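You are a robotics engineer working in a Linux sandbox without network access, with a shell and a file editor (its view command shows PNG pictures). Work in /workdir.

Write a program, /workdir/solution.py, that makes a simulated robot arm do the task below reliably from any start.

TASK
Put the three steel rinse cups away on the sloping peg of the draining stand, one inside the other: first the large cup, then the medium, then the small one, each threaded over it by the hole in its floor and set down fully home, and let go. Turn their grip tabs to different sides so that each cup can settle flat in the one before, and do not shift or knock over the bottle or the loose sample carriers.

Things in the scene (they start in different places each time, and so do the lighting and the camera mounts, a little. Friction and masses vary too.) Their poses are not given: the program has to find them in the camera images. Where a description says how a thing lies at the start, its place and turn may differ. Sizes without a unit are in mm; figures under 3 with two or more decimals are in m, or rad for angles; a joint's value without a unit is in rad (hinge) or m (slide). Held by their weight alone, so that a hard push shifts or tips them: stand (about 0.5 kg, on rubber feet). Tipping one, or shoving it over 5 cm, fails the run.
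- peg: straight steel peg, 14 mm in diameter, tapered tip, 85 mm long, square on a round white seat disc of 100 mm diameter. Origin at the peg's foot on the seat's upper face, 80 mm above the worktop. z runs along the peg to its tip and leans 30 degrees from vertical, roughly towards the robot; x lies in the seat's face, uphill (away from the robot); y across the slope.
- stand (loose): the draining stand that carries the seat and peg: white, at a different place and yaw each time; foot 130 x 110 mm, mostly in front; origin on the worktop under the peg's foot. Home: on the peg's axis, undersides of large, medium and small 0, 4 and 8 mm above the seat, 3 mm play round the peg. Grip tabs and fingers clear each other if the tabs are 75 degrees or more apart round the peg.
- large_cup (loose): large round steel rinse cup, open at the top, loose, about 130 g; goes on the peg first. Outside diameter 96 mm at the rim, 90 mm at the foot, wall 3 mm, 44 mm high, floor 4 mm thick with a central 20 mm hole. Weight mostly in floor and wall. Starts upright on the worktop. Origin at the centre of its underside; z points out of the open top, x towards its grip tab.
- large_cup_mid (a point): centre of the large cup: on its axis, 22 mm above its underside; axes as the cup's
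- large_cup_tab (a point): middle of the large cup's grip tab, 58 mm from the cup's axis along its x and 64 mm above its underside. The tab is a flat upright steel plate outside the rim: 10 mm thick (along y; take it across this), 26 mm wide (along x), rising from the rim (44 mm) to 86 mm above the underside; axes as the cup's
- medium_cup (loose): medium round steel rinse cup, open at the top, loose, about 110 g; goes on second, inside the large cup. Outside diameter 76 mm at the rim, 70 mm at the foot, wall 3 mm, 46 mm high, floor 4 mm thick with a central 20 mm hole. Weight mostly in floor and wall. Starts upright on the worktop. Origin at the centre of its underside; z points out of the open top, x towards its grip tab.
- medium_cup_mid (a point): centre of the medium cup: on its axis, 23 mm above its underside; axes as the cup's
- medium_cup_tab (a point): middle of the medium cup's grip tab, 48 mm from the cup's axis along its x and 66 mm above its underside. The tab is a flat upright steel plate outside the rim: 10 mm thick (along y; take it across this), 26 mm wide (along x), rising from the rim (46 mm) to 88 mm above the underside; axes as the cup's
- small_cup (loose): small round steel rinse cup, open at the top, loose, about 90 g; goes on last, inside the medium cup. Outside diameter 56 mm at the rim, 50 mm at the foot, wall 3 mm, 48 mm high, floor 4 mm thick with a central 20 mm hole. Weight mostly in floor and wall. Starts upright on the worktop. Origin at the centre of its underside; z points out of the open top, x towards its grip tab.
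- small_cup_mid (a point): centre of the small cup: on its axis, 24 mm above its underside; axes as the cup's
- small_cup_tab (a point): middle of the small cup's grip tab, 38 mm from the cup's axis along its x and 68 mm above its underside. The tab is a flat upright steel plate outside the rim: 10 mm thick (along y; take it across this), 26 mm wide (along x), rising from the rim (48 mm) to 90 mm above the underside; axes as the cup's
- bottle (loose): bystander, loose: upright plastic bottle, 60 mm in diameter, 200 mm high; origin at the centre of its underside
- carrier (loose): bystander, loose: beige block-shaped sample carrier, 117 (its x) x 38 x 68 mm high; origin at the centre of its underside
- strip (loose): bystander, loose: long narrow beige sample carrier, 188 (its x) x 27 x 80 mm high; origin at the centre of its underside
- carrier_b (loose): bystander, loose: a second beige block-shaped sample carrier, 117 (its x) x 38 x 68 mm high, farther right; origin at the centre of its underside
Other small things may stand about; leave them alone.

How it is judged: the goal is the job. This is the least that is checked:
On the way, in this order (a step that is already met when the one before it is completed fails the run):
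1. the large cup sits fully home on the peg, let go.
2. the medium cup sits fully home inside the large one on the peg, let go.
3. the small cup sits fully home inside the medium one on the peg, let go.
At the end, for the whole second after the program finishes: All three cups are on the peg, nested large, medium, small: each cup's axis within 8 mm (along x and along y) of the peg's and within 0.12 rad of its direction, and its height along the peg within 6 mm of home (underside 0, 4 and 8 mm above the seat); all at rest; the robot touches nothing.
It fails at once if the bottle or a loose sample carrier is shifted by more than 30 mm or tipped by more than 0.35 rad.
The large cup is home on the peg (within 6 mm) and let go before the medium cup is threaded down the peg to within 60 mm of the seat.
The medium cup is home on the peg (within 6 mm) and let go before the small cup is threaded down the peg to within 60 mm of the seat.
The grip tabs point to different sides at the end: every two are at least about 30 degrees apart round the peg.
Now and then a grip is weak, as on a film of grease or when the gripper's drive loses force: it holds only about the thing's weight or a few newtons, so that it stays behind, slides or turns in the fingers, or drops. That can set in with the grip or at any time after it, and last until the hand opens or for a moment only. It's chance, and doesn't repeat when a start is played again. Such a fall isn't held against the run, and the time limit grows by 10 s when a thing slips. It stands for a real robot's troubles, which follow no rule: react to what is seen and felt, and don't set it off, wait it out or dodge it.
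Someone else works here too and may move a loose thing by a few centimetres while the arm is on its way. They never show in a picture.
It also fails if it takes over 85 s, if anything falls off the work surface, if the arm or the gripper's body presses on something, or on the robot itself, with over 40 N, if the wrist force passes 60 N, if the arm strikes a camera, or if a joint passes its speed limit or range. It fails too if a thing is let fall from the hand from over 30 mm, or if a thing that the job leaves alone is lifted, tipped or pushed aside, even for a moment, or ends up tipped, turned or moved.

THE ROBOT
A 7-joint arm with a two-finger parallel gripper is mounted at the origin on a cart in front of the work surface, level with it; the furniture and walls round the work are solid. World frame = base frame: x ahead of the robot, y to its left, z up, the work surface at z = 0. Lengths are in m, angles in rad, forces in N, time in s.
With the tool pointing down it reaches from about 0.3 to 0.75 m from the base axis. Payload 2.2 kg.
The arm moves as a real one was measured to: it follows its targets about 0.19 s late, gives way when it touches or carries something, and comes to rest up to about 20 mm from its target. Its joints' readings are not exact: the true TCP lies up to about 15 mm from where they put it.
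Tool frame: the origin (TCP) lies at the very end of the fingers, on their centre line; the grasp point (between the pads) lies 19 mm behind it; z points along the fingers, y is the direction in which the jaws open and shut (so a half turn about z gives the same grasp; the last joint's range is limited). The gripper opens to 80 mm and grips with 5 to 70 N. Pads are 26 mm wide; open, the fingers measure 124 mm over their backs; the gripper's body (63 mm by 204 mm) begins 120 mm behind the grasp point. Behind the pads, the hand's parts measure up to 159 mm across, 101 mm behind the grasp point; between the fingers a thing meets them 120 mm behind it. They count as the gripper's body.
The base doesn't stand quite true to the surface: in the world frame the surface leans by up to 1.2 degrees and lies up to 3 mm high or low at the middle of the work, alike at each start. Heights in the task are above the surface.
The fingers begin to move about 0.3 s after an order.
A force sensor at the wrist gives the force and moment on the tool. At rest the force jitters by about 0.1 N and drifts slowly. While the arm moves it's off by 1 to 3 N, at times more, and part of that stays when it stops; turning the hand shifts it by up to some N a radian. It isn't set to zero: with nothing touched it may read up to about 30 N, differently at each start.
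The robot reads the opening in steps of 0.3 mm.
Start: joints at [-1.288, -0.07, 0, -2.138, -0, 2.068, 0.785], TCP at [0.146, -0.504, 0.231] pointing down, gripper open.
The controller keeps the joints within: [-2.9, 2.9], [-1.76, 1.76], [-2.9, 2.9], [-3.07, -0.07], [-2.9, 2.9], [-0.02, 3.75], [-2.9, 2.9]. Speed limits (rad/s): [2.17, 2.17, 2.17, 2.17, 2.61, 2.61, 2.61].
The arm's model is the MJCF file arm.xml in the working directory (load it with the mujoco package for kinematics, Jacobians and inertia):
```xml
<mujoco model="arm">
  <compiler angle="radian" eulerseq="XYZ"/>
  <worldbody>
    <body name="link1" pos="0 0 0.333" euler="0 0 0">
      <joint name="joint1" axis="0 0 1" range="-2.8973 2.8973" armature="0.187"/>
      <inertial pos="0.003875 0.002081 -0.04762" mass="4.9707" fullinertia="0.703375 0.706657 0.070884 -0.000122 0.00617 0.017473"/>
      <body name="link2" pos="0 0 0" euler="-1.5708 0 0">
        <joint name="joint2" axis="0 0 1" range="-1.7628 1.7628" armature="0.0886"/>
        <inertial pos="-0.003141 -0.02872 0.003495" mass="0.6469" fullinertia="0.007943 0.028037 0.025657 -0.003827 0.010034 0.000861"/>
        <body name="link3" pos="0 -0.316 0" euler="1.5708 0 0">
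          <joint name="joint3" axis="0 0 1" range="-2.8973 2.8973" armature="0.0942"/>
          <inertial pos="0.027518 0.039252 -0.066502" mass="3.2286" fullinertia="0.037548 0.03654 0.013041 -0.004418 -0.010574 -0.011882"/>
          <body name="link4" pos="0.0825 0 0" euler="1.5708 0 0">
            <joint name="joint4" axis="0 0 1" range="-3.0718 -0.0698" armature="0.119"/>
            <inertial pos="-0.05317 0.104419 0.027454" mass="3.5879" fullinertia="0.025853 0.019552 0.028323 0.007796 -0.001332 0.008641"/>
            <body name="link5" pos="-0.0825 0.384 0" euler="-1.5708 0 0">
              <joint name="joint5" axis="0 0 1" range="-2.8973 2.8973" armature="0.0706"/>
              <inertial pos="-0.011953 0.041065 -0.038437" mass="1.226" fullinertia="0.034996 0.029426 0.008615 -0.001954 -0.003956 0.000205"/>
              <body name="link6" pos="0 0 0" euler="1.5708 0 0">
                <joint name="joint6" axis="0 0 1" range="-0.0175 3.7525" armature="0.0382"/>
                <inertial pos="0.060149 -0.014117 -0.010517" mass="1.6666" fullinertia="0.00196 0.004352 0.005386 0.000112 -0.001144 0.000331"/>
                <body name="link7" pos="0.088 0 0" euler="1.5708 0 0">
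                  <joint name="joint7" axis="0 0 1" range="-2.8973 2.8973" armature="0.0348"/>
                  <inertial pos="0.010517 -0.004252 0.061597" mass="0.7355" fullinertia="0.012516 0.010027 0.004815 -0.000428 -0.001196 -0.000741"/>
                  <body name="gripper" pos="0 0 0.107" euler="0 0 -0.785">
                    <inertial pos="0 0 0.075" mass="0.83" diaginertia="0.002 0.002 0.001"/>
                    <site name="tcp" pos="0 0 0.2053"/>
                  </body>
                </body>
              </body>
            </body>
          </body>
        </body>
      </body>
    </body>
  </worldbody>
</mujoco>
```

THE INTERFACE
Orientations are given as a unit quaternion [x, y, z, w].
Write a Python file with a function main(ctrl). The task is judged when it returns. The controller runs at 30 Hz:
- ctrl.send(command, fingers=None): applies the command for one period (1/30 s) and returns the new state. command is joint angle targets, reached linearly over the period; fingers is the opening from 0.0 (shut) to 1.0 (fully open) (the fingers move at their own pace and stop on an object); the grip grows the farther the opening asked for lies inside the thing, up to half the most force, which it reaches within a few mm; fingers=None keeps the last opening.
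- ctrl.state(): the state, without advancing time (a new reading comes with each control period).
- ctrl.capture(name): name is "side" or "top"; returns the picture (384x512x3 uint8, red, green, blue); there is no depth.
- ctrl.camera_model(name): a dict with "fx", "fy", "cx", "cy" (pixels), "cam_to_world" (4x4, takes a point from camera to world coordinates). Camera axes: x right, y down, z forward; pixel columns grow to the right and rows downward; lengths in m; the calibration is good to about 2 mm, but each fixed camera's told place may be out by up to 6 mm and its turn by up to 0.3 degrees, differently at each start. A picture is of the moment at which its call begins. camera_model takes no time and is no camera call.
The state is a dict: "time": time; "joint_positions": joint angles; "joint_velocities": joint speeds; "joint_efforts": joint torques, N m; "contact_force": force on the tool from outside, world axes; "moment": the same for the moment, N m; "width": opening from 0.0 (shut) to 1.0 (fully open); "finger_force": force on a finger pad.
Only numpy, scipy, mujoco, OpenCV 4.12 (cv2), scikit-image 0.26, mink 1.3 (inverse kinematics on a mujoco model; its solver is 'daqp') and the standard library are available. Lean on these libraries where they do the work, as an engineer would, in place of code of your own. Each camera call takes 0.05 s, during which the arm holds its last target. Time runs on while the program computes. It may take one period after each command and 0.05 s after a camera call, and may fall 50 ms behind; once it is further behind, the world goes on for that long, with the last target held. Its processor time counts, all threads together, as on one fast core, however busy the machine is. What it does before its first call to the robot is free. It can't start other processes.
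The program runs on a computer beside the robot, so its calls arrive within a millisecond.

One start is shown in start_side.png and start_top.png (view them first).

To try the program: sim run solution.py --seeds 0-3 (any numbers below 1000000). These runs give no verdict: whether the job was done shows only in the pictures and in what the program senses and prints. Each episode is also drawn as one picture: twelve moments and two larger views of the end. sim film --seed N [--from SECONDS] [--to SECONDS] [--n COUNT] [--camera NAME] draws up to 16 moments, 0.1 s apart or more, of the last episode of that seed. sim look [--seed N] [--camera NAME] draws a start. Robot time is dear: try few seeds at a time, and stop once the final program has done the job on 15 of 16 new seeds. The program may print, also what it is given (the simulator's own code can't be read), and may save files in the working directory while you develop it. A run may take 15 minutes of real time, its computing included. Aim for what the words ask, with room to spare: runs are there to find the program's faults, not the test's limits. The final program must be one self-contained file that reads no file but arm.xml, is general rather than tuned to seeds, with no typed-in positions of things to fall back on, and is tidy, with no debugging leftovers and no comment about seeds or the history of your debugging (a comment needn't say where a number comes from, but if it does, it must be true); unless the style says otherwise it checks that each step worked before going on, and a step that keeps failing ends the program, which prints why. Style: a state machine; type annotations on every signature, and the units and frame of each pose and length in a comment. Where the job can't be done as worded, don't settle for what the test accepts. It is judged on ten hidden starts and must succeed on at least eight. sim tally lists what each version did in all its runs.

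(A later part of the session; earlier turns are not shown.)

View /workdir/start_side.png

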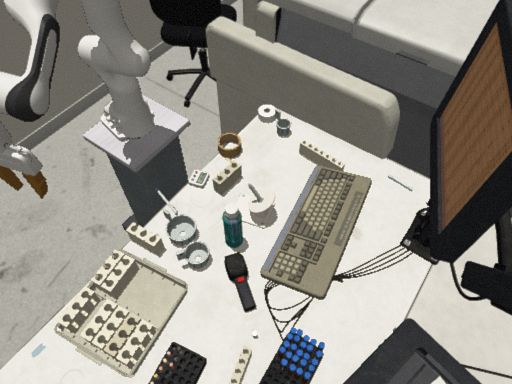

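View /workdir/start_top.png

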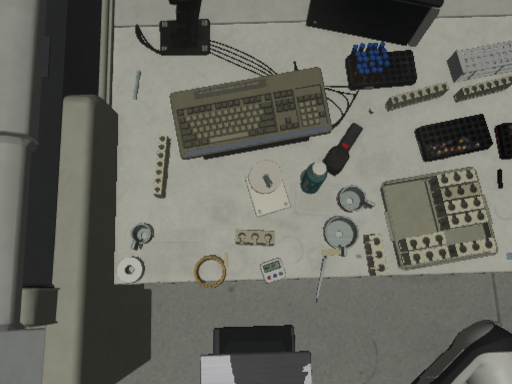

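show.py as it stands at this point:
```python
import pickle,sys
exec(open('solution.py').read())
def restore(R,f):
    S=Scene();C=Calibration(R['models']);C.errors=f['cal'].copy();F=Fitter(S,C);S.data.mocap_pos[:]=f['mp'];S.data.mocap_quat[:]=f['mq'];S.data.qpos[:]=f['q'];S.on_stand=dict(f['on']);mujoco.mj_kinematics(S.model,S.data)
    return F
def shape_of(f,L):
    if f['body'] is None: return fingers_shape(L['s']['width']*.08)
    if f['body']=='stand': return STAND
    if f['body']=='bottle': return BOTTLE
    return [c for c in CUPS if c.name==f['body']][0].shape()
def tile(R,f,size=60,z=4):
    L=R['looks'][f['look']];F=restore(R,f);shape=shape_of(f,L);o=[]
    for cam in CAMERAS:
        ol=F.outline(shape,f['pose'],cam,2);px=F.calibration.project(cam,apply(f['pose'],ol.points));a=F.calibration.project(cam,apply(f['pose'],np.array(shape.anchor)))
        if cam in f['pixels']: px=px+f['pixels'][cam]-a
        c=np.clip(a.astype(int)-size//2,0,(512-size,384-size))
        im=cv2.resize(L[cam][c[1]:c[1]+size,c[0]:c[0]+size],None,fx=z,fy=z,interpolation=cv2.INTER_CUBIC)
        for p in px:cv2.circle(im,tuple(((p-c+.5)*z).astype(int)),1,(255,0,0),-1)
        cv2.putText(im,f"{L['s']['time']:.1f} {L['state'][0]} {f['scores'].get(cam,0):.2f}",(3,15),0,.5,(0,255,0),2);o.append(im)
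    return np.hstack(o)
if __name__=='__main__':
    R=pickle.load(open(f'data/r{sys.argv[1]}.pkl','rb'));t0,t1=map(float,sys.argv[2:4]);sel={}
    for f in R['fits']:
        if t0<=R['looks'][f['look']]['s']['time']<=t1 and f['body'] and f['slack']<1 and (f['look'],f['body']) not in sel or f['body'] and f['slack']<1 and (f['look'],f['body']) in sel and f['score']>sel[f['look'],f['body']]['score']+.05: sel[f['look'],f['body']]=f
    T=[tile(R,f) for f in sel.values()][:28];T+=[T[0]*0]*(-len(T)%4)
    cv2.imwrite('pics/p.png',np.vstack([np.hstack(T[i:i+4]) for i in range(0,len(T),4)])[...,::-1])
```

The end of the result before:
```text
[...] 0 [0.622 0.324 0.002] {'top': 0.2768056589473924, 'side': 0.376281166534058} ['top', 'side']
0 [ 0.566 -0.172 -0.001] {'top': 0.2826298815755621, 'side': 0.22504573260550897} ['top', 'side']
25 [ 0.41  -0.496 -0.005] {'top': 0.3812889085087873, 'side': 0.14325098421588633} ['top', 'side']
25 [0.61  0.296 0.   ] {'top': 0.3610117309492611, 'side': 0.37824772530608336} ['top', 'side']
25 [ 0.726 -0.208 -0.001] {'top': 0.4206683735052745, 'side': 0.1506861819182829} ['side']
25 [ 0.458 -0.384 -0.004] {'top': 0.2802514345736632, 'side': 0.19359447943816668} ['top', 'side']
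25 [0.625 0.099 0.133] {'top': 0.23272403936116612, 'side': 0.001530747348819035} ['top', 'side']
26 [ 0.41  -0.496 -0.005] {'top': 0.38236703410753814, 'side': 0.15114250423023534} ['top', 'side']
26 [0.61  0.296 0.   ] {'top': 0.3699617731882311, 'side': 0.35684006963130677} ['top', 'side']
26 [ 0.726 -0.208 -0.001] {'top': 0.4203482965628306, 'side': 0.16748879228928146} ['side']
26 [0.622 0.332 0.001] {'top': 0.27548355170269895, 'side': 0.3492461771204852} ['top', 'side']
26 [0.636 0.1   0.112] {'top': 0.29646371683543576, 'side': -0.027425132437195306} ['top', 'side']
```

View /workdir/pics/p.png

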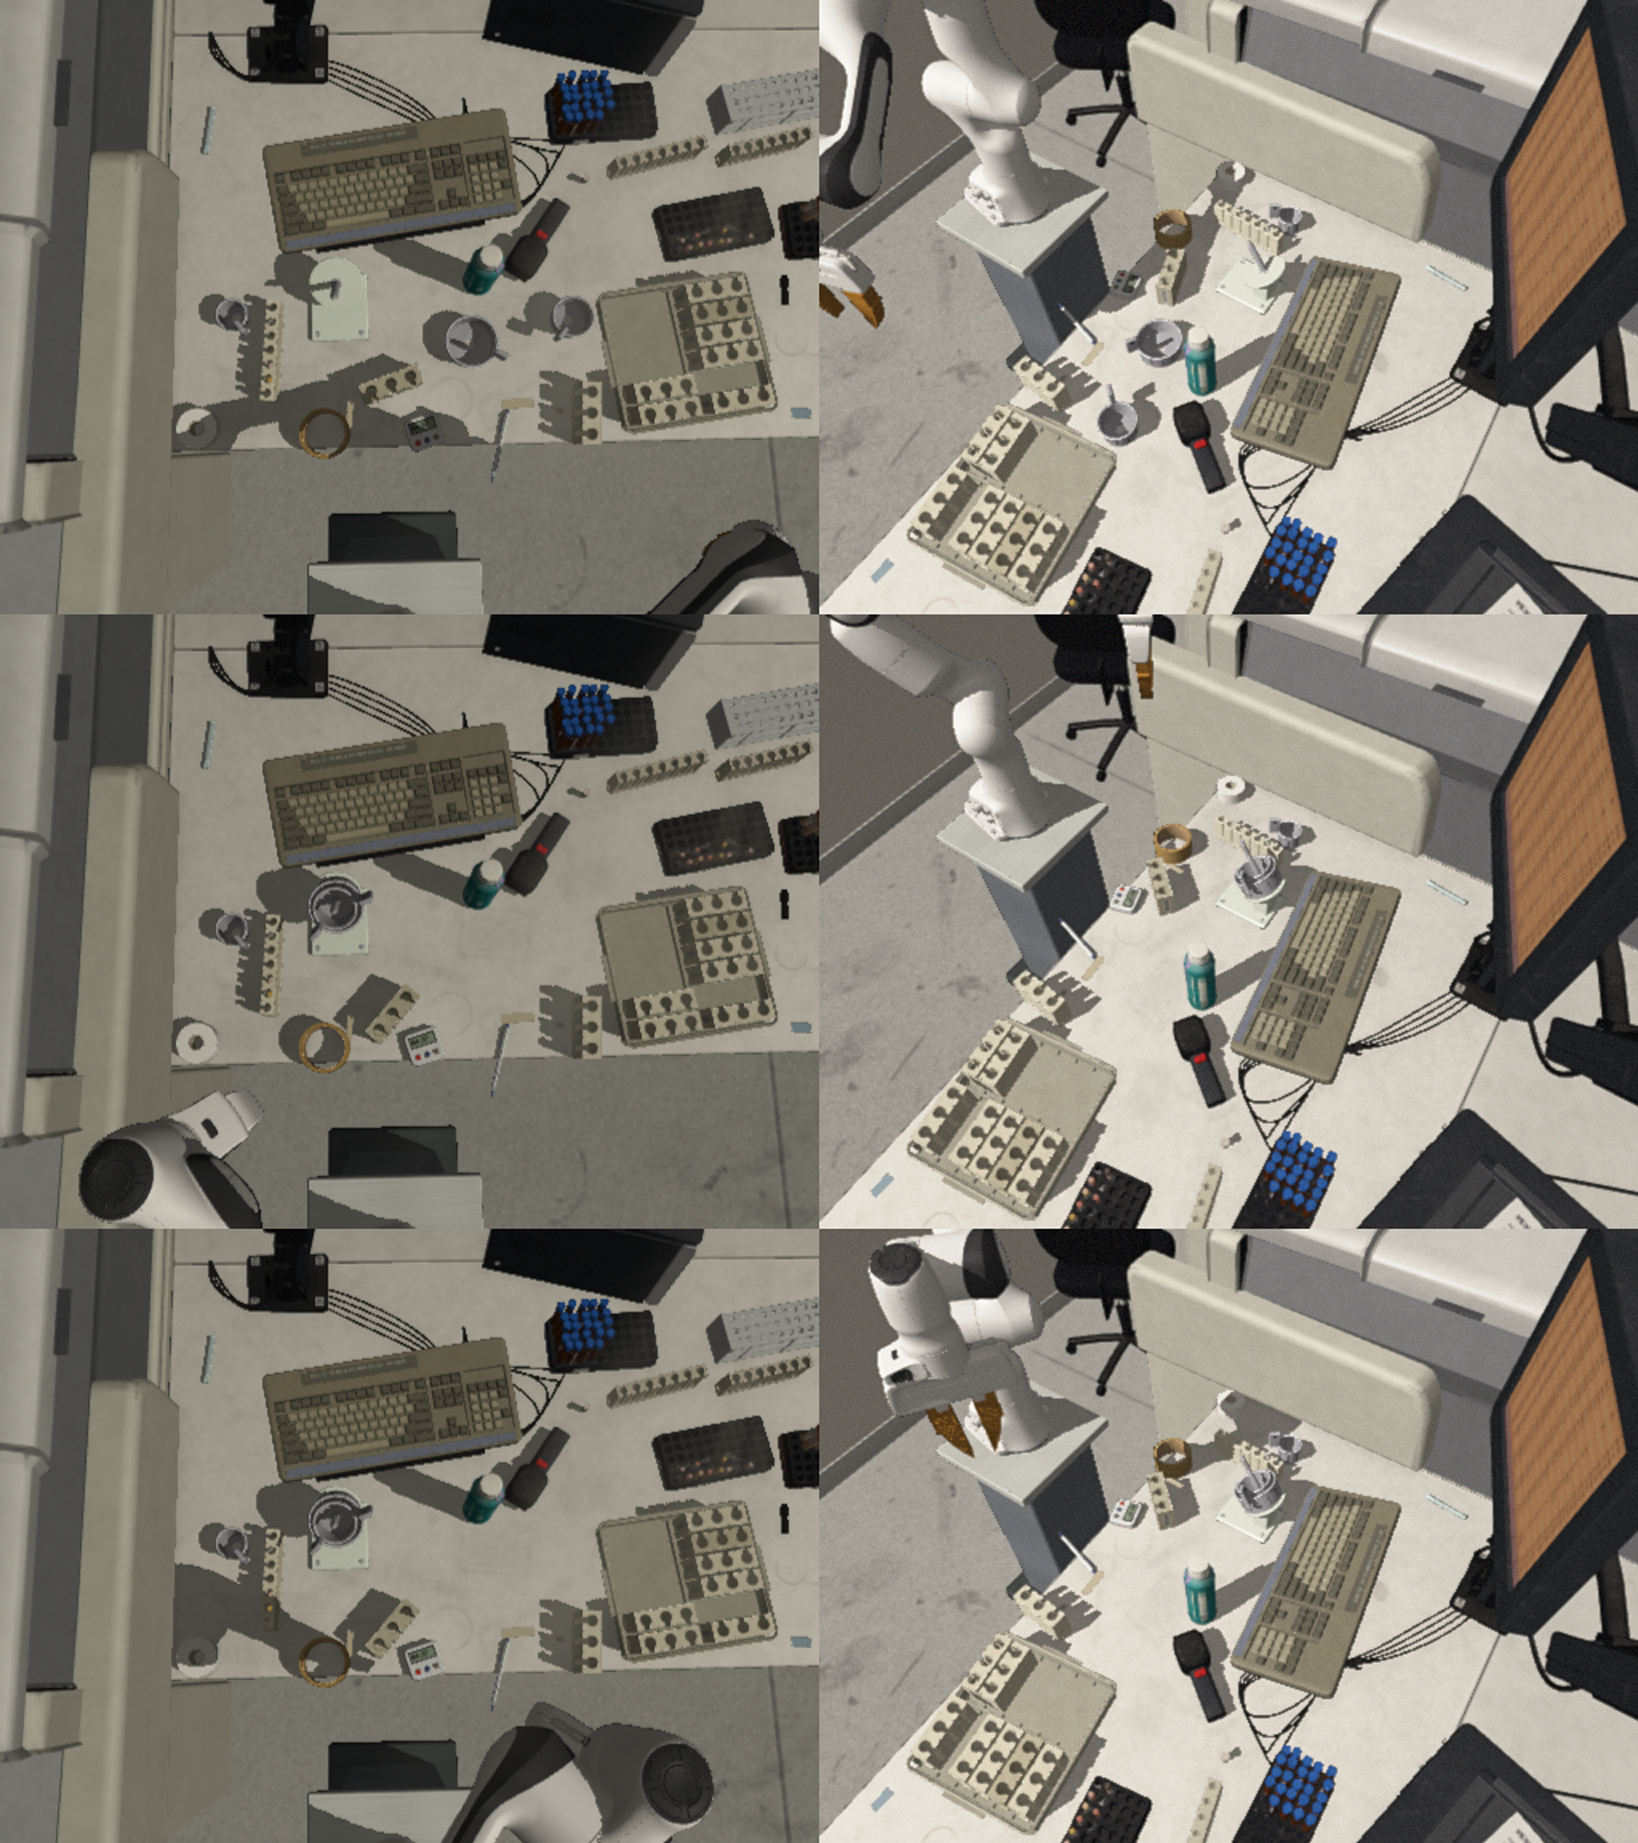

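```bash
cd /workdir && ls data | head -60; sim look --help; time sim look --seed 20 --camera top; python - <<'P'
import pickle,glob,numpy as np,cv2
from scipy.spatial.transform import Rotation as Ro
M={}
for f in glob.glob('data/r*.pkl'):
    R=pickle.load(open(f,'rb'));M[f]=R['models']
for c in ('top','side'):
    T=np.array([m[c]['cam_to_world'] for m in M.values()]);print(c,len(T),T[:,:3,3].std(0),np.degrees((Ro.from_matrix(T[:,:3,:3]).mean().inv()*Ro.from_matrix(T[:,:3,:3])).as_rotvec().std(0)),np.std([m[c]['fx'] for m in M.values()]))
P
```

```text
ff.pkl
g0.pkl
g1.pkl
g2.pkl
g3.pkl
id0.pkl
r306808.pkl
r306808.txt
r309638.pkl
r309638.txt
r309878.pkl
r309878.txt
r311249.pkl
r311249.txt
r312225.pkl
r312225.txt
r312507.pkl
r312507.txt
r313679.pkl
r313679.txt
r316284.pkl
r316284.txt
r316759.pkl
r316759.txt
r317257.pkl
r317257.txt
r319987.pkl
r319987.txt
r321843.pkl
r321843.txt
r324764.pkl
r324764.txt
r333471.pkl
r333471.txt
r336109.pkl
r336109.txt
r336249.pkl
r336249.txt
r336355.pkl
r336355.txt
r337186.pkl
r337186.txt
r337490.pkl
r337490.txt
r338363.pkl
r338363.txt
r342294.pkl
r342294.txt
usage: sim look [-h] [--seed SEED] [--camera CAMERA]

options:
  -h, --help       show this help message and exit
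  --seed SEED
  --camera CAMERA
picture: /workdir/pics/look_2.png
top 21 [0.01164342 0.00835284 0.01355637] [0.73492397 0.66813108 1.46114177] 1.1368683772161603e-13
side 21 [0.01141393 0.0117228  0.01059813] [0.65463    0.66119438 1.49363856] 5.684341886080802e-14

real	0m2.240s
user	0m0.058s
sys	0m0.005s
```

```bash
cd /workdir && python - <<'P'
import pickle,cv2,numpy as np
a=cv2.imread('pics/look_2.png')[...,::-1];print(a.shape)
R=pickle.load(open('data/r342294.pkl','rb'));b=R['looks'][0]['top']
if a.shape==b.shape:print(np.abs(a.astype(int)-b).mean())
P
cat > det.py <<'P'
import pickle,glob,sys
exec(open('solution.py').read())
class C:
    def __init__(s,R,i=0):s.R=R;s.L=R['looks'][i]
    def camera_model(s,n):return s.R['models'][n]
    def state(s):return s.L['s']
    def capture(s,n):return s.L[n]
for f in sorted(glob.glob('data/r*.pkl')):
    R=pickle.load(open(f,'rb'));J=Job(C(R));O=J.observer;O.look();O.find_bottle();O.find_stand();out=f[6:12]
    for cup in CUPS:
        fits=[];o=O.fitter.refine
        def rf(*a,**k):
            r=o(*a,**k)
            if k.get('slack'):fits.append(r)
            return r
        O.fitter.refine=rf;O.find_cup(cup);del O.fitter.refine
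        fits.sort(key=lambda f:-f.score*('top' in f.pixels));b=fits[0];n=[g for g in fits if np.linalg.norm((g.pose-b.pose)[:3,3])>.02]
        out+=f" | {b.score:.2f} ({b.scores['top']:.2f}/{b.scores.get('side',0):.2f}) next {n[0].score if n else 0:.2f} {b.pose[:2,3].round(2)}"
    print(out)
P
OMP_NUM_THREADS=1 python det.py
```

```text
(384, 512, 3)
0.5495791965060763
306808 | 0.65 (0.65/0.66) next 0.31 [ 0.46 -0.3 ] | 0.60 (0.63/0.55) next 0.36 [0.59 0.23] | 0.62 (0.62/0.63) next 0.00 [ 0.63 -0.3 ]
309638 | 0.60 (0.60/0.59) next 0.28 [0.46 0.26] | 0.62 (0.60/0.66) next 0.34 [ 0.52 -0.21] | 0.59 (0.58/0.61) next 0.40 [ 0.47 -0.05]
309878 | 0.61 (0.60/0.62) next 0.30 [0.59 0.18] | 0.62 (0.60/0.65) next 0.41 [ 0.47 -0.13] | 0.56 (0.53/0.62) next 0.34 [ 0.56 -0.24]
311249 | 0.58 (0.54/0.63) next 0.28 [ 0.56 -0.09] | 0.57 (0.54/0.61) next 0.40 [ 0.5  -0.26] | 0.54 (0.52/0.58) next 0.35 [0.59 0.26]
312225 | 0.61 (0.54/0.69) next 0.27 [ 0.53 -0.2 ] | 0.59 (0.57/0.63) next 0.41 [0.57 0.2 ] | 0.59 (0.58/0.61) next 0.31 [ 0.65 -0.2 ]
312507 | 0.64 (0.63/0.66) next 0.33 [ 0.53 -0.22] | 0.67 (0.67/0.67) next 0.38 [ 0.59 -0.32] | 0.67 (0.68/0.66) next 0.38 [0.63 0.35]
313679 | 0.58 (0.58/0.59) next 0.26 [ 0.55 -0.22] | 0.58 (0.58/0.57) next 0.32 [0.53 0.27] | 0.59 (0.63/0.53) next 0.27 [ 0.41 -0.28]
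316284 | 0.60 (0.56/0.66) next 0.30 [ 0.58 -0.24] | 0.56 (0.55/0.58) next 0.37 [0.58 0.33] | 0.56 (0.52/0.61) next 0.37 [ 0.62 -0.34]
316759 | 0.58 (0.53/0.66) next 0.28 [0.53 0.24] | 0.59 (0.52/0.67) next 0.35 [ 0.6 -0.3] | 0.55 (0.52/0.59) next 0.38 [ 0.59 -0.2 ]
317257 | 0.66 (0.66/0.66) next 0.29 [0.57 0.27] | 0.64 (0.60/0.70) next 0.34 [ 0.54 -0.26] | 0.56 (0.51/0.64) next 0.38 [ 0.49 -0.14]
319987 | 0.61 (0.58/0.66) next 0.31 [ 0.6 -0.3] | 0.56 (0.51/0.62) next 0.37 [ 0.52 -0.19] | 0.57 (0.52/0.66) next 0.38 [0.6  0.24]
321843 | 0.64 (0.62/0.68) next 0.32 [ 0.51 -0.08] | 0.61 (0.59/0.63) next 0.42 [ 0.57 -0.27] | 0.59 (0.55/0.66) next 0.39 [0.56 0.23]
324764 | 0.65 (0.62/0.68) next 0.32 [ 0.52 -0.23] | 0.65 (0.63/0.68) next 0.36 [ 0.61 -0.31] | 0.61 (0.63/0.56) next 0.35 [0.56 0.35]
333471 | 0.67 (0.63/0.72) next 0.28 [ 0.62 -0.2 ] | 0.61 (0.62/0.58) next 0.37 [0.54 0.28] | 0.61 (0.60/0.64) next 0.34 [ 0.47 -0.1 ]
336109 | 0.68 (0.68/0.67) next 0.28 [0.55 0.29] | 0.69 (0.65/0.75) next 0.34 [ 0.61 -0.22] | 0.61 (0.58/0.65) next 0.39 [ 0.45 -0.28]
336249 | 0.64 (0.63/0.65) next 0.31 [ 0.52 -0.24] | 0.51 (0.55/0.43) next 0.39 [0.41 0.25] | 0.62 (0.62/0.62) next 0.32 [ 0.59 -0.34]
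336355 | 0.64 (0.61/0.68) next 0.31 [0.55 0.26] | 0.59 (0.53/0.66) next 0.34 [ 0.49 -0.22] | 0.60 (0.58/0.62) next 0.39 [ 0.58 -0.34]
337186 | 0.66 (0.62/0.70) next 0.26 [ 0.53 -0.25] | 0.62 (0.59/0.66) next 0.39 [ 0.47 -0.13] | 0.57 (0.57/0.57) next 0.35 [0.49 0.22]
337490 | 0.67 (0.65/0.68) next 0.29 [ 0.56 -0.34] | 0.62 (0.60/0.64) next 0.36 [ 0.61 -0.13] | 0.64 (0.63/0.66) next 0.34 [0.55 0.33]
338363 | 0.62 (0.60/0.66) next 0.25 [0.57 0.17] | 0.63 (0.61/0.66) next 0.36 [ 0.61 -0.31] | 0.59 (0.56/0.64) next 0.37 [ 0.47 -0.25]
342294 | 0.52 (0.53/0.50) next 0.25 [ 0.55 -0.16] | 0.55 (0.56/0.53) next 0.31 [ 0.6  -0.36] | 0.37 (0.37/0.39) next 0.31 [0.61 0.29]
```

```bash
cd /workdir && mkdir -p looks && for s in $(seq 1000 1079); do for c in top side; do p=$(sim look --seed $s --camera $c | sed 's/picture: //'); mv $p looks/${s}_$c.png; done; done; ls looks | wc -l
cat > mklook.py <<'P'
import pickle,glob,cv2,numpy as np
R=pickle.load(open('data/r312507.pkl','rb'));cal=R['fits'][-1]['cal']
exec(open('solution.py').read())
C=Calibration(R['models']);C.errors=cal;sift=cv2.SIFT_create(contrastThreshold=.02);ref={}
def feat(im):
    g=cv2.resize(cv2.cvtColor(im,cv2.COLOR_RGB2GRAY),None,fx=2,fy=2);k,d=sift.detectAndCompute(cv2.equalizeHist(g),None);return np.array([p.pt for p in k])/2-.25,d
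for c in CAMERAS:
    p,d=feat(R['looks'][0][c]);m=R['models'][c];T=C.camera_pose(c);K=np.array([[m['fx'],0,m['cx']],[0,m['fy'],m['cy']],[0,0,1]])
    r=np.c_[p,np.ones(len(p))]@np.linalg.inv(K).T@T[:3,:3].T;P=T[:3,3]+r*((.02-T[2,3])/r[:,2:]);ok=(P[:,0]>.35)&(P[:,0]<1.05)&(P[:,1]<.36)&(P[:,1]>-1);ref[c]=P[ok],d[ok],K,np.linalg.inv(T)
out={}
for f in sorted(glob.glob('looks/*_top.png')):
    s=f[6:-8];L=dict(s=R['looks'][0]['s']);M={}
    for c in CAMERAS:
        L[c]=cv2.imread(f'looks/{s}_{c}.png')[...,::-1].copy();p,d=feat(L[c]);P,D,K,Ti=ref[c]
        g=[a for a,b in cv2.BFMatcher().knnMatch(D,d,2) if a.distance<.8*b.distance]
        X=np.array([P[a.queryIdx] for a in g]);x=np.array([p[a.trainIdx] for a in g]);_,inl=cv2.findHomography(X[:,:2],x,cv2.RANSAC,1.0);inl=inl[:,0]>0
        _,rv,tv=cv2.solvePnP(X[inl],x[inl],K,None,cv2.Rodrigues(Ti[:3,:3])[0],Ti[:3,3].copy().reshape(3,1),True)
        M[c]=dict(R['models'][c],cam_to_world=np.linalg.inv(pose_of(tv.ravel(),rv.ravel())))
        if inl.sum()<30:print(s,c,inl.sum())
    out[s]=dict(models=M,looks=[L])
for f in sorted(glob.glob('data/r*.pkl')):
    R=pickle.load(open(f,'rb'));out[f[6:12]]=dict(models=R['models'],looks=R['looks'][:1])
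pickle.dump(out,open('data/starts.pkl','wb'))
P
python mklook.py
sed -i "s/^for f in sorted(glob.*/for f,R in pickle.load(open('data\/starts.pkl','rb')).items():/; s/R=pickle.load(open(f,'rb'));//; s/O.find_stand();out=f\[6:12\]/out=f+' '+str(O.find_stand())+str('bottle' in O.poses)/" det.py; OMP_NUM_THREADS=1 python det.py | head -80
```

```bash
cd /workdir && python - <<'P'
import pickle,cv2,numpy as np
exec(open('show.py').read().split("if __name__")[0])
R=pickle.load(open('data/r342294.pkl','rb'))
f=[f for f in R['fits'] if f['body']=='small'][1]
L=R['looks'][0];a=tile(R,f,50,10)
F=restore(R,f);o=[]
for c in CAMERAS:
    p=(F.calibration.project(c,apply(f['pose'],np.array((0,0,.024)))).astype(int)-25)
    im=L[c][p[1]:p[1]+50,p[0]:p[0]+50];o.append(cv2.resize(im,None,fx=10,fy=10,interpolation=cv2.INTER_CUBIC))
cv2.imwrite('pics/p.png',np.vstack([a,np.hstack(o)])[...,::-1])
P
```

View /workdir/pics/p.png

```text
160
1000 TrueTrue | 0.64 (0.64/0.65) next 0.28 [ 0.63 -0.2 ] | 0.57 (0.55/0.60) next 0.40 [ 0.5  -0.07] | 0.62 (0.57/0.73) next 0.38 [0.48 0.23]
1001 TrueTrue | 0.60 (0.57/0.62) next 0.26 [ 0.58 -0.33] | 0.56 (0.51/0.61) next 0.41 [ 0.48 -0.18] | 0.47 (0.47/0.48) next 0.41 [0.44 0.27]
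1002 TrueTrue | 0.64 (0.64/0.63) next 0.27 [ 0.51 -0.2 ] | 0.62 (0.62/0.61) next 0.31 [0.61 0.13] | 0.56 (0.58/0.52) next 0.32 [ 0.59 -0.28]
1003 TrueTrue | 0.63 (0.61/0.67) next 0.40 [ 0.59 -0.16] | 0.62 (0.59/0.71) next 0.42 [ 0.52 -0.25] | 0.53 (0.50/0.60) next 0.40 [0.51 0.31]
1004 TrueTrue | 0.63 (0.61/0.65) next 0.30 [0.52 0.32] | 0.56 (0.50/0.63) next 0.42 [ 0.57 -0.21] | 0.58 (0.57/0.60) next 0.37 [ 0.45 -0.14]
1005 TrueTrue | 0.62 (0.55/0.69) next 0.31 [ 0.57 -0.29] | 0.52 (0.54/0.49) next 0.36 [ 0.62 -0.06] | 0.59 (0.61/0.54) next 0.00 [0.63 0.3 ]
1006 TrueTrue | 0.64 (0.57/0.71) next 0.29 [ 0.56 -0.16] | 0.63 (0.66/0.59) next 0.42 [0.59 0.28] | 0.60 (0.58/0.63) next 0.37 [ 0.56 -0.33]
1007 TrueTrue | 0.68 (0.67/0.70) next 0.34 [0.53 0.25] | 0.66 (0.63/0.70) next 0.32 [ 0.6  -0.33] | 0.62 (0.59/0.67) next 0.41 [ 0.58 -0.24]
1008 TrueTrue | 0.64 (0.60/0.69) next 0.19 [ 0.56 -0.15] | 0.62 (0.61/0.64) next 0.38 [0.49 0.26] | 0.55 (0.54/0.56) next 0.30 [ 0.52 -0.24]
1009 TrueTrue | 0.63 (0.62/0.64) next 0.31 [ 0.46 -0.19] | 0.62 (0.55/0.69) next 0.35 [ 0.58 -0.22] | 0.61 (0.60/0.62) next 0.38 [0.61 0.21]
1010 TrueTrue | 0.59 (0.55/0.66) next 0.29 [0.49 0.25] | 0.56 (0.51/0.63) next 0.36 [ 0.51 -0.18] | 0.54 (0.48/0.66) next 0.38 [ 0.58 -0.07]
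1011 TrueTrue | 0.58 (0.56/0.61) next 0.30 [ 0.54 -0.15] | 0.60 (0.56/0.64) next 0.41 [ 0.59 -0.33] | 0.53 (0.56/0.47) next 0.38 [0.45 0.27]
1012 TrueTrue | 0.58 (0.59/0.57) next 0.31 [ 0.54 -0.21] | 0.58 (0.57/0.60) next 0.38 [ 0.51 -0.08] | 0.57 (0.55/0.60) next 0.37 [0.49 0.24]
1013 TrueTrue | 0.56 (0.54/0.61) next 0.29 [ 0.56 -0.11] | 0.62 (0.60/0.65) next 0.33 [0.57 0.23] | 0.59 (0.58/0.60) next 0.35 [ 0.6  -0.33]
1014 TrueTrue | 0.66 (0.67/0.65) next 0.27 [0.61 0.24] | 0.63 (0.63/0.64) next 0.39 [ 0.42 -0.29] | 0.63 (0.62/0.66) next 0.35 [ 0.57 -0.23]
1015 TrueTrue | 0.62 (0.61/0.63) next 0.33 [0.52 0.32] | 0.65 (0.64/0.67) next 0.35 [ 0.49 -0.08] | 0.63 (0.62/0.66) next 0.36 [ 0.61 -0.34]
1016 TrueTrue | 0.62 (0.62/0.61) next 0.35 [0.55 0.18] | 0.60 (0.60/0.60) next 0.40 [ 0.55 -0.19] | 0.63 (0.64/0.62) next 0.30 [ 0.54 -0.29]
1017 TrueTrue | 0.63 (0.60/0.66) next 0.30 [0.57 0.31] | 0.62 (0.63/0.61) next 0.36 [ 0.59 -0.3 ] | 0.57 (0.57/0.00) next 0.41 [ 0.57 -0.14]
1018 TrueTrue | 0.68 (0.68/0.69) next 0.31 [ 0.6  -0.18] | 0.60 (0.63/0.55) next 0.41 [0.55 0.18] | 0.64 (0.66/0.61) next 0.41 [ 0.62 -0.34]
1019 TrueTrue | 0.64 (0.60/0.67) next 0.33 [ 0.58 -0.29] | 0.58 (0.54/0.66) next 0.36 [0.47 0.21] | 0.59 (0.56/0.62) next 0.37 [ 0.52 -0.17]
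1020 TrueTrue | 0.65 (0.62/0.67) next 0.31 [ 0.6  -0.33] | 0.57 (0.55/0.61) next 0.36 [0.55 0.22] | 0.59 (0.55/0.64) next 0.33 [ 0.52 -0.25]
1021 TrueTrue | 0.62 (0.61/0.63) next 0.28 [0.47 0.24] | 0.64 (0.58/0.70) next 0.37 [ 0.6  -0.26] | 0.56 (0.54/0.61) next 0.38 [ 0.61 -0.05]
1022 TrueTrue | 0.61 (0.58/0.66) next 0.26 [ 0.51 -0.1 ] | 0.55 (0.56/0.54) next 0.31 [ 0.61 -0.29] | 0.48 (0.49/0.44) next 0.34 [0.54 0.34]
1023 TrueTrue | 0.63 (0.65/0.61) next 0.26 [0.58 0.18] | 0.58 (0.61/0.54) next 0.37 [ 0.53 -0.26] | 0.59 (0.55/0.63) next 0.34 [ 0.57 -0.16]
1024 TrueTrue | 0.60 (0.59/0.60) next 0.25 [0.55 0.12] | 0.60 (0.64/0.49) next 0.32 [ 0.51 -0.27] | 0.63 (0.67/0.58) next 0.30 [ 0.61 -0.21]
1025 TrueTrue | 0.61 (0.58/0.66) next 0.28 [0.46 0.24] | 0.64 (0.61/0.66) next 0.33 [ 0.58 -0.33] | 0.56 (0.51/0.76) next 0.37 [ 0.57 -0.05]
1026 TrueTrue | 0.60 (0.56/0.64) next 0.27 [ 0.57 -0.25] | 0.51 (0.55/0.35) next 0.37 [ 0.56 -0.09] | 0.57 (0.53/0.67) next 0.32 [0.52 0.32]
1027 TrueTrue | 0.66 (0.61/0.71) next 0.27 [ 0.58 -0.32] | 0.64 (0.62/0.65) next 0.34 [ 0.54 -0.07] | 0.63 (0.61/0.67) next 0.40 [0.61 0.23]
1028 TrueTrue | 0.61 (0.54/0.70) next 0.26 [ 0.55 -0.18] | 0.59 (0.55/0.67) next 0.40 [0.52 0.24] | 0.58 (0.53/0.65) next 0.30 [ 0.56 -0.28]
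1029 TrueTrue | 0.60 (0.66/0.52) next 0.24 [ 0.62 -0.3 ] | 0.55 (0.60/0.50) next 0.31 [ 0.54 -0.2 ] | 0.53 (0.46/0.67) next 0.36 [0.47 0.2 ]
1030 TrueTrue | 0.62 (0.62/0.63) next 0.26 [0.5  0.18] | 0.52 (0.52/0.53) next 0.34 [ 0.44 -0.3 ] | 0.54 (0.54/0.54) next 0.37 [ 0.53 -0.34]
1031 TrueTrue | 0.64 (0.64/0.65) next 0.26 [0.52 0.28] | 0.56 (0.48/0.66) next 0.40 [ 0.55 -0.21] | 0.56 (0.47/0.67) next 0.33 [ 0.63 -0.32]
1032 TrueTrue | 0.64 (0.60/0.69) next 0.30 [ 0.59 -0.29] | 0.60 (0.53/0.68) next 0.36 [ 0.56 -0.11] | 0.57 (0.51/0.67) next 0.36 [0.63 0.14]
1033 TrueTrue | 0.63 (0.65/0.61) next 0.42 [0.62 0.17] | 0.61 (0.63/0.57) next 0.35 [ 0.55 -0.32] | 0.51 (0.53/0.48) next 0.33 [ 0.45 -0.15]
1034 TrueTrue | 0.65 (0.63/0.66) next 0.29 [ 0.57 -0.25] | 0.62 (0.61/0.66) next 0.36 [ 0.59 -0.08] | 0.62 (0.63/0.62) next 0.38 [0.61 0.3 ]
1035 TrueTrue | 0.64 (0.59/0.70) next 0.31 [ 0.51 -0.15] | 0.57 (0.49/0.67) next 0.41 [ 0.55 -0.3 ] | 0.58 (0.56/0.62) next 0.37 [0.58 0.2 ]
1036 TrueTrue | 0.57 (0.55/0.58) next 0.26 [ 0.63 -0.23] | 0.65 (0.64/0.65) next 0.37 [ 0.49 -0.12] | 0.59 (0.62/0.52) next 0.36 [0.57 0.31]
1037 TrueTrue | 0.48 (0.44/0.55) next 0.26 [ 0.55 -0.12] | 0.57 (0.60/0.55) next 0.25 [ 0.59 -0.33] | 0.54 (0.51/0.59) next 0.32 [0.62 0.15]
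1038 TrueTrue | 0.65 (0.63/0.68) next 0.25 [ 0.51 -0.24] | 0.65 (0.64/0.68) next 0.36 [0.53 0.21] | 0.63 (0.59/0.67) next 0.33 [ 0.63 -0.31]
1039 TrueTrue | 0.64 (0.62/0.66) next 0.27 [ 0.59 -0.06] | 0.69 (0.70/0.68) next 0.42 [ 0.58 -0.33] | 0.64 (0.60/0.73) next 0.36 [0.45 0.22]
1040 TrueTrue | 0.62 (0.61/0.64) next 0.24 [ 0.57 -0.26] | 0.62 (0.61/0.63) next 0.38 [ 0.5  -0.16] | 0.62 (0.59/0.69) next 0.36 [0.51 0.16]
1041 TrueTrue | 0.66 (0.62/0.71) next 0.31 [ 0.5  -0.21] | 0.66 (0.64/0.68) next 0.39 [ 0.6  -0.31] | 0.64 (0.64/0.62) next 0.36 [0.56 0.32]
1042 TrueTrue | 0.66 (0.65/0.68) next 0.65 [ 0.53 -0.24] | 0.62 (0.63/0.60) next 0.37 [0.54 0.33] | 0.61 (0.61/0.60) next 0.34 [ 0.62 -0.34]
1043 TrueTrue | 0.60 (0.60/0.59) next 0.24 [0.53 0.33] | 0.59 (0.62/0.57) next 0.36 [ 0.63 -0.34] | 0.47 (0.38/0.59) next 0.36 [ 0.57 -0.27]
1044 TrueTrue | 0.64 (0.60/0.69) next 0.30 [ 0.57 -0.22] | 0.56 (0.54/0.60) next 0.40 [0.61 0.3 ] | 0.52 (0.47/0.59) next 0.40 [ 0.46 -0.14]
1045 TrueTrue | 0.63 (0.60/0.67) next 0.27 [ 0.59 -0.22] | 0.59 (0.56/0.65) next 0.41 [0.57 0.19] | 0.56 (0.52/0.66) next 0.41 [ 0.49 -0.28]
1046 TrueTrue | 0.62 (0.56/0.69) next 0.26 [ 0.59 -0.33] | 0.63 (0.63/0.63) next 0.37 [0.54 0.26] | 0.57 (0.50/0.68) next 0.33 [ 0.53 -0.19]
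1047 TrueTrue | 0.65 (0.62/0.68) next 0.26 [ 0.59 -0.16] | 0.60 (0.61/0.58) next 0.41 [0.45 0.26] | 0.56 (0.57/0.56) next 0.32 [ 0.58 -0.32]
1048 TrueTrue | 0.58 (0.60/0.54) next 0.20 [0.43 0.24] | 0.57 (0.61/0.49) next 0.30 [ 0.51 -0.1 ] | 0.59 (0.67/0.46) next 0.27 [ 0.59 -0.23]
1049 TrueTrue | 0.62 (0.59/0.67) next 0.25 [ 0.54 -0.25] | 0.63 (0.63/0.64) next 0.39 [0.49 0.28] | 0.59 (0.60/0.59) next 0.34 [ 0.6  -0.34]
1050 TrueTrue | 0.62 (0.63/0.60) next 0.23 [ 0.53 -0.11] | 0.64 (0.66/0.62) next 0.33 [ 0.6  -0.32] | 0.66 (0.68/0.62) next 0.33 [0.49 0.19]
1051 TrueTrue | 0.67 (0.65/0.71) next 0.27 [ 0.59 -0.21] | 0.63 (0.61/0.66) next 0.38 [ 0.51 -0.34] | 0.62 (0.58/0.67) next 0.36 [0.62 0.17]
1052 TrueTrue | 0.60 (0.54/0.68) next 0.28 [ 0.48 -0.22] | 0.61 (0.58/0.66) next 0.41 [0.61 0.16] | 0.62 (0.60/0.63) next 0.33 [ 0.6  -0.31]
1053 TrueTrue | 0.60 (0.61/0.58) next 0.24 [0.59 0.12] | 0.59 (0.65/0.52) next 0.41 [ 0.63 -0.34] | 0.60 (0.59/0.62) next 0.40 [ 0.59 -0.16]
1054 TrueTrue | 0.61 (0.59/0.63) next 0.29 [ 0.57 -0.17] | 0.58 (0.59/0.56) next 0.39 [ 0.56 -0.29] | 0.57 (0.54/0.63) next 0.34 [0.57 0.29]
1055 TrueTrue | 0.69 (0.67/0.70) next 0.29 [0.52 0.28] | 0.67 (0.64/0.71) next 0.36 [ 0.62 -0.21] | 0.69 (0.65/0.87) next 0.35 [ 0.45 -0.15]
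1056 TrueTrue | 0.60 (0.59/0.62) next 0.28 [ 0.6  -0.29] | 0.61 (0.58/0.66) next 0.40 [0.54 0.17] | 0.57 (0.48/0.72) next 0.33 [ 0.45 -0.15]
1057 TrueTrue | 0.58 (0.54/0.63) next 0.32 [ 0.46 -0.19] | 0.62 (0.59/0.65) next 0.38 [ 0.57 -0.22] | 0.63 (0.61/0.65) next 0.38 [0.54 0.27]
1058 TrueTrue | 0.64 (0.62/0.66) next 0.28 [0.56 0.2 ] | 0.62 (0.61/0.64) next 0.40 [ 0.47 -0.14] | 0.64 (0.63/0.64) next 0.37 [ 0.63 -0.31]
1059 TrueTrue | 0.68 (0.66/0.70) next 0.34 [0.56 0.2 ] | 0.66 (0.63/0.69) next 0.39 [ 0.57 -0.2 ] | 0.60 (0.58/0.62) next 0.42 [ 0.49 -0.27]
1060 TrueTrue | 0.65 (0.64/0.67) next 0.00 [0.51 0.18] | 0.66 (0.63/0.69) next 0.41 [ 0.55 -0.32] | 0.62 (0.60/0.67) next 0.38 [ 0.47 -0.17]
1061 TrueTrue | 0.67 (0.65/0.70) next 0.38 [ 0.47 -0.2 ] | 0.61 (0.58/0.65) next 0.32 [0.54 0.27] | 0.57 (0.54/0.62) next 0.32 [ 0.6  -0.31]
1062 TrueTrue | 0.63 (0.58/0.69) next 0.32 [ 0.6  -0.13] | 0.63 (0.63/0.64) next 0.41 [ 0.6 -0.3] | 0.57 (0.53/0.65) next 0.37 [0.45 0.21]
1063 TrueTrue | 0.59 (0.63/0.55) next 0.22 [ 0.61 -0.02] | 0.57 (0.63/0.50) next 0.28 [ 0.54 -0.24] | 0.38 (0.39/0.34) next 0.32 [0.54 0.26]
1064 TrueTrue | 0.65 (0.64/0.66) next 0.28 [0.53 0.24] | 0.64 (0.62/0.66) next 0.37 [ 0.58 -0.21] | 0.57 (0.55/0.61) next 0.36 [ 0.47 -0.14]
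1065 TrueTrue | 0.64 (0.63/0.65) next 0.23 [0.51 0.28] | 0.61 (0.59/0.62) next 0.37 [ 0.59 -0.29] | 0.51 (0.51/0.49) next 0.34 [ 0.57 -0.15]
1066 TrueTrue | 0.68 (0.69/0.67) next 0.32 [ 0.51 -0.24] | 0.64 (0.65/0.63) next 0.40 [ 0.61 -0.32] | 0.57 (0.57/0.58) next 0.41 [0.54 0.27]
1067 TrueTrue | 0.60 (0.60/0.60) next 0.29 [ 0.59 -0.29] | 0.58 (0.56/0.63) next 0.39 [0.56 0.3 ] | 0.56 (0.52/0.62) next 0.35 [ 0.55 -0.2 ]
1068 TrueTrue | 0.62 (0.61/0.64) next 0.30 [ 0.64 -0.2 ] | 0.58 (0.53/0.65) next 0.40 [ 0.53 -0.1 ] | 0.55 (0.51/0.63) next 0.39 [0.56 0.3 ]
1069 TrueTrue | 0.62 (0.61/0.62) next 0.27 [ 0.47 -0.28] | 0.66 (0.64/0.68) next 0.38 [ 0.61 -0.31] | 0.53 (0.45/0.68) next 0.30 [0.54 0.14]
1070 TrueTrue | 0.66 (0.65/0.67) next 0.26 [0.61 0.23] | 0.63 (0.60/0.66) next 0.40 [ 0.5  -0.21] | 0.60 (0.58/0.63) next 0.38 [ 0.54 -0.07]
1071 TrueTrue | 0.64 (0.63/0.64) next 0.29 [0.58 0.29] | 0.68 (0.68/0.69) next 0.37 [ 0.56 -0.24] | 0.61 (0.58/0.64) next 0.46 [ 0.62 -0.34]
1072 TrueTrue | 0.65 (0.65/0.64) next 0.28 [ 0.65 -0.31] | 0.61 (0.60/0.63) next 0.35 [0.62 0.31] | 0.59 (0.57/0.63) next 0.35 [ 0.49 -0.27]
1073 FalseTrue | 0.57 (0.64/0.48) next 0.25 [ 0.62 -0.33] | 0.57 (0.64/0.46) next 0.27 [0.57 0.2 ] | 0.60 (0.58/0.67) next 0.39 [ 0.57 -0.14]
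1074 TrueTrue | 0.60 (0.58/0.64) next 0.29 [ 0.55 -0.09] | 0.65 (0.67/0.61) next 0.37 [0.53 0.24] | 0.63 (0.64/0.62) next 0.32 [ 0.51 -0.28]
1075 TrueTrue | 0.63 (0.62/0.64) next 0.26 [0.49 0.24] | 0.61 (0.61/0.00) next 0.37 [ 0.56 -0.07] | 0.61 (0.59/0.63) next 0.28 [ 0.58 -0.24]
1076 TrueTrue | 0.59 (0.54/0.64) next 0.31 [ 0.51 -0.2 ] | 0.58 (0.56/0.60) next 0.38 [0.47 0.28] | 0.57 (0.55/0.61) next 0.35 [ 0.63 -0.23]
1077 TrueTrue | 0.59 (0.57/0.61) next 0.26 [ 0.53 -0.24] | 0.61 (0.63/0.58) next 0.36 [0.51 0.29] | 0.58 (0.57/0.59) next 0.29 [ 0.64 -0.33]
1078 TrueTrue | 0.66 (0.66/0.65) next 0.28 [ 0.59 -0.34] | 0.59 (0.61/0.54) next 0.34 [ 0.6  -0.07] | 0.65 (0.61/0.72) next 0.31 [0.49 0.26]
1079 TrueTrue | 0.67 (0.66/0.68) next 0.29 [ 0.55 -0.25] | 0.58 (0.56/0.62) next 0.39 [0.61 0.15] | 0.60 (0.62/0.57) next 0.36 [ 0.46 -0.13]
```

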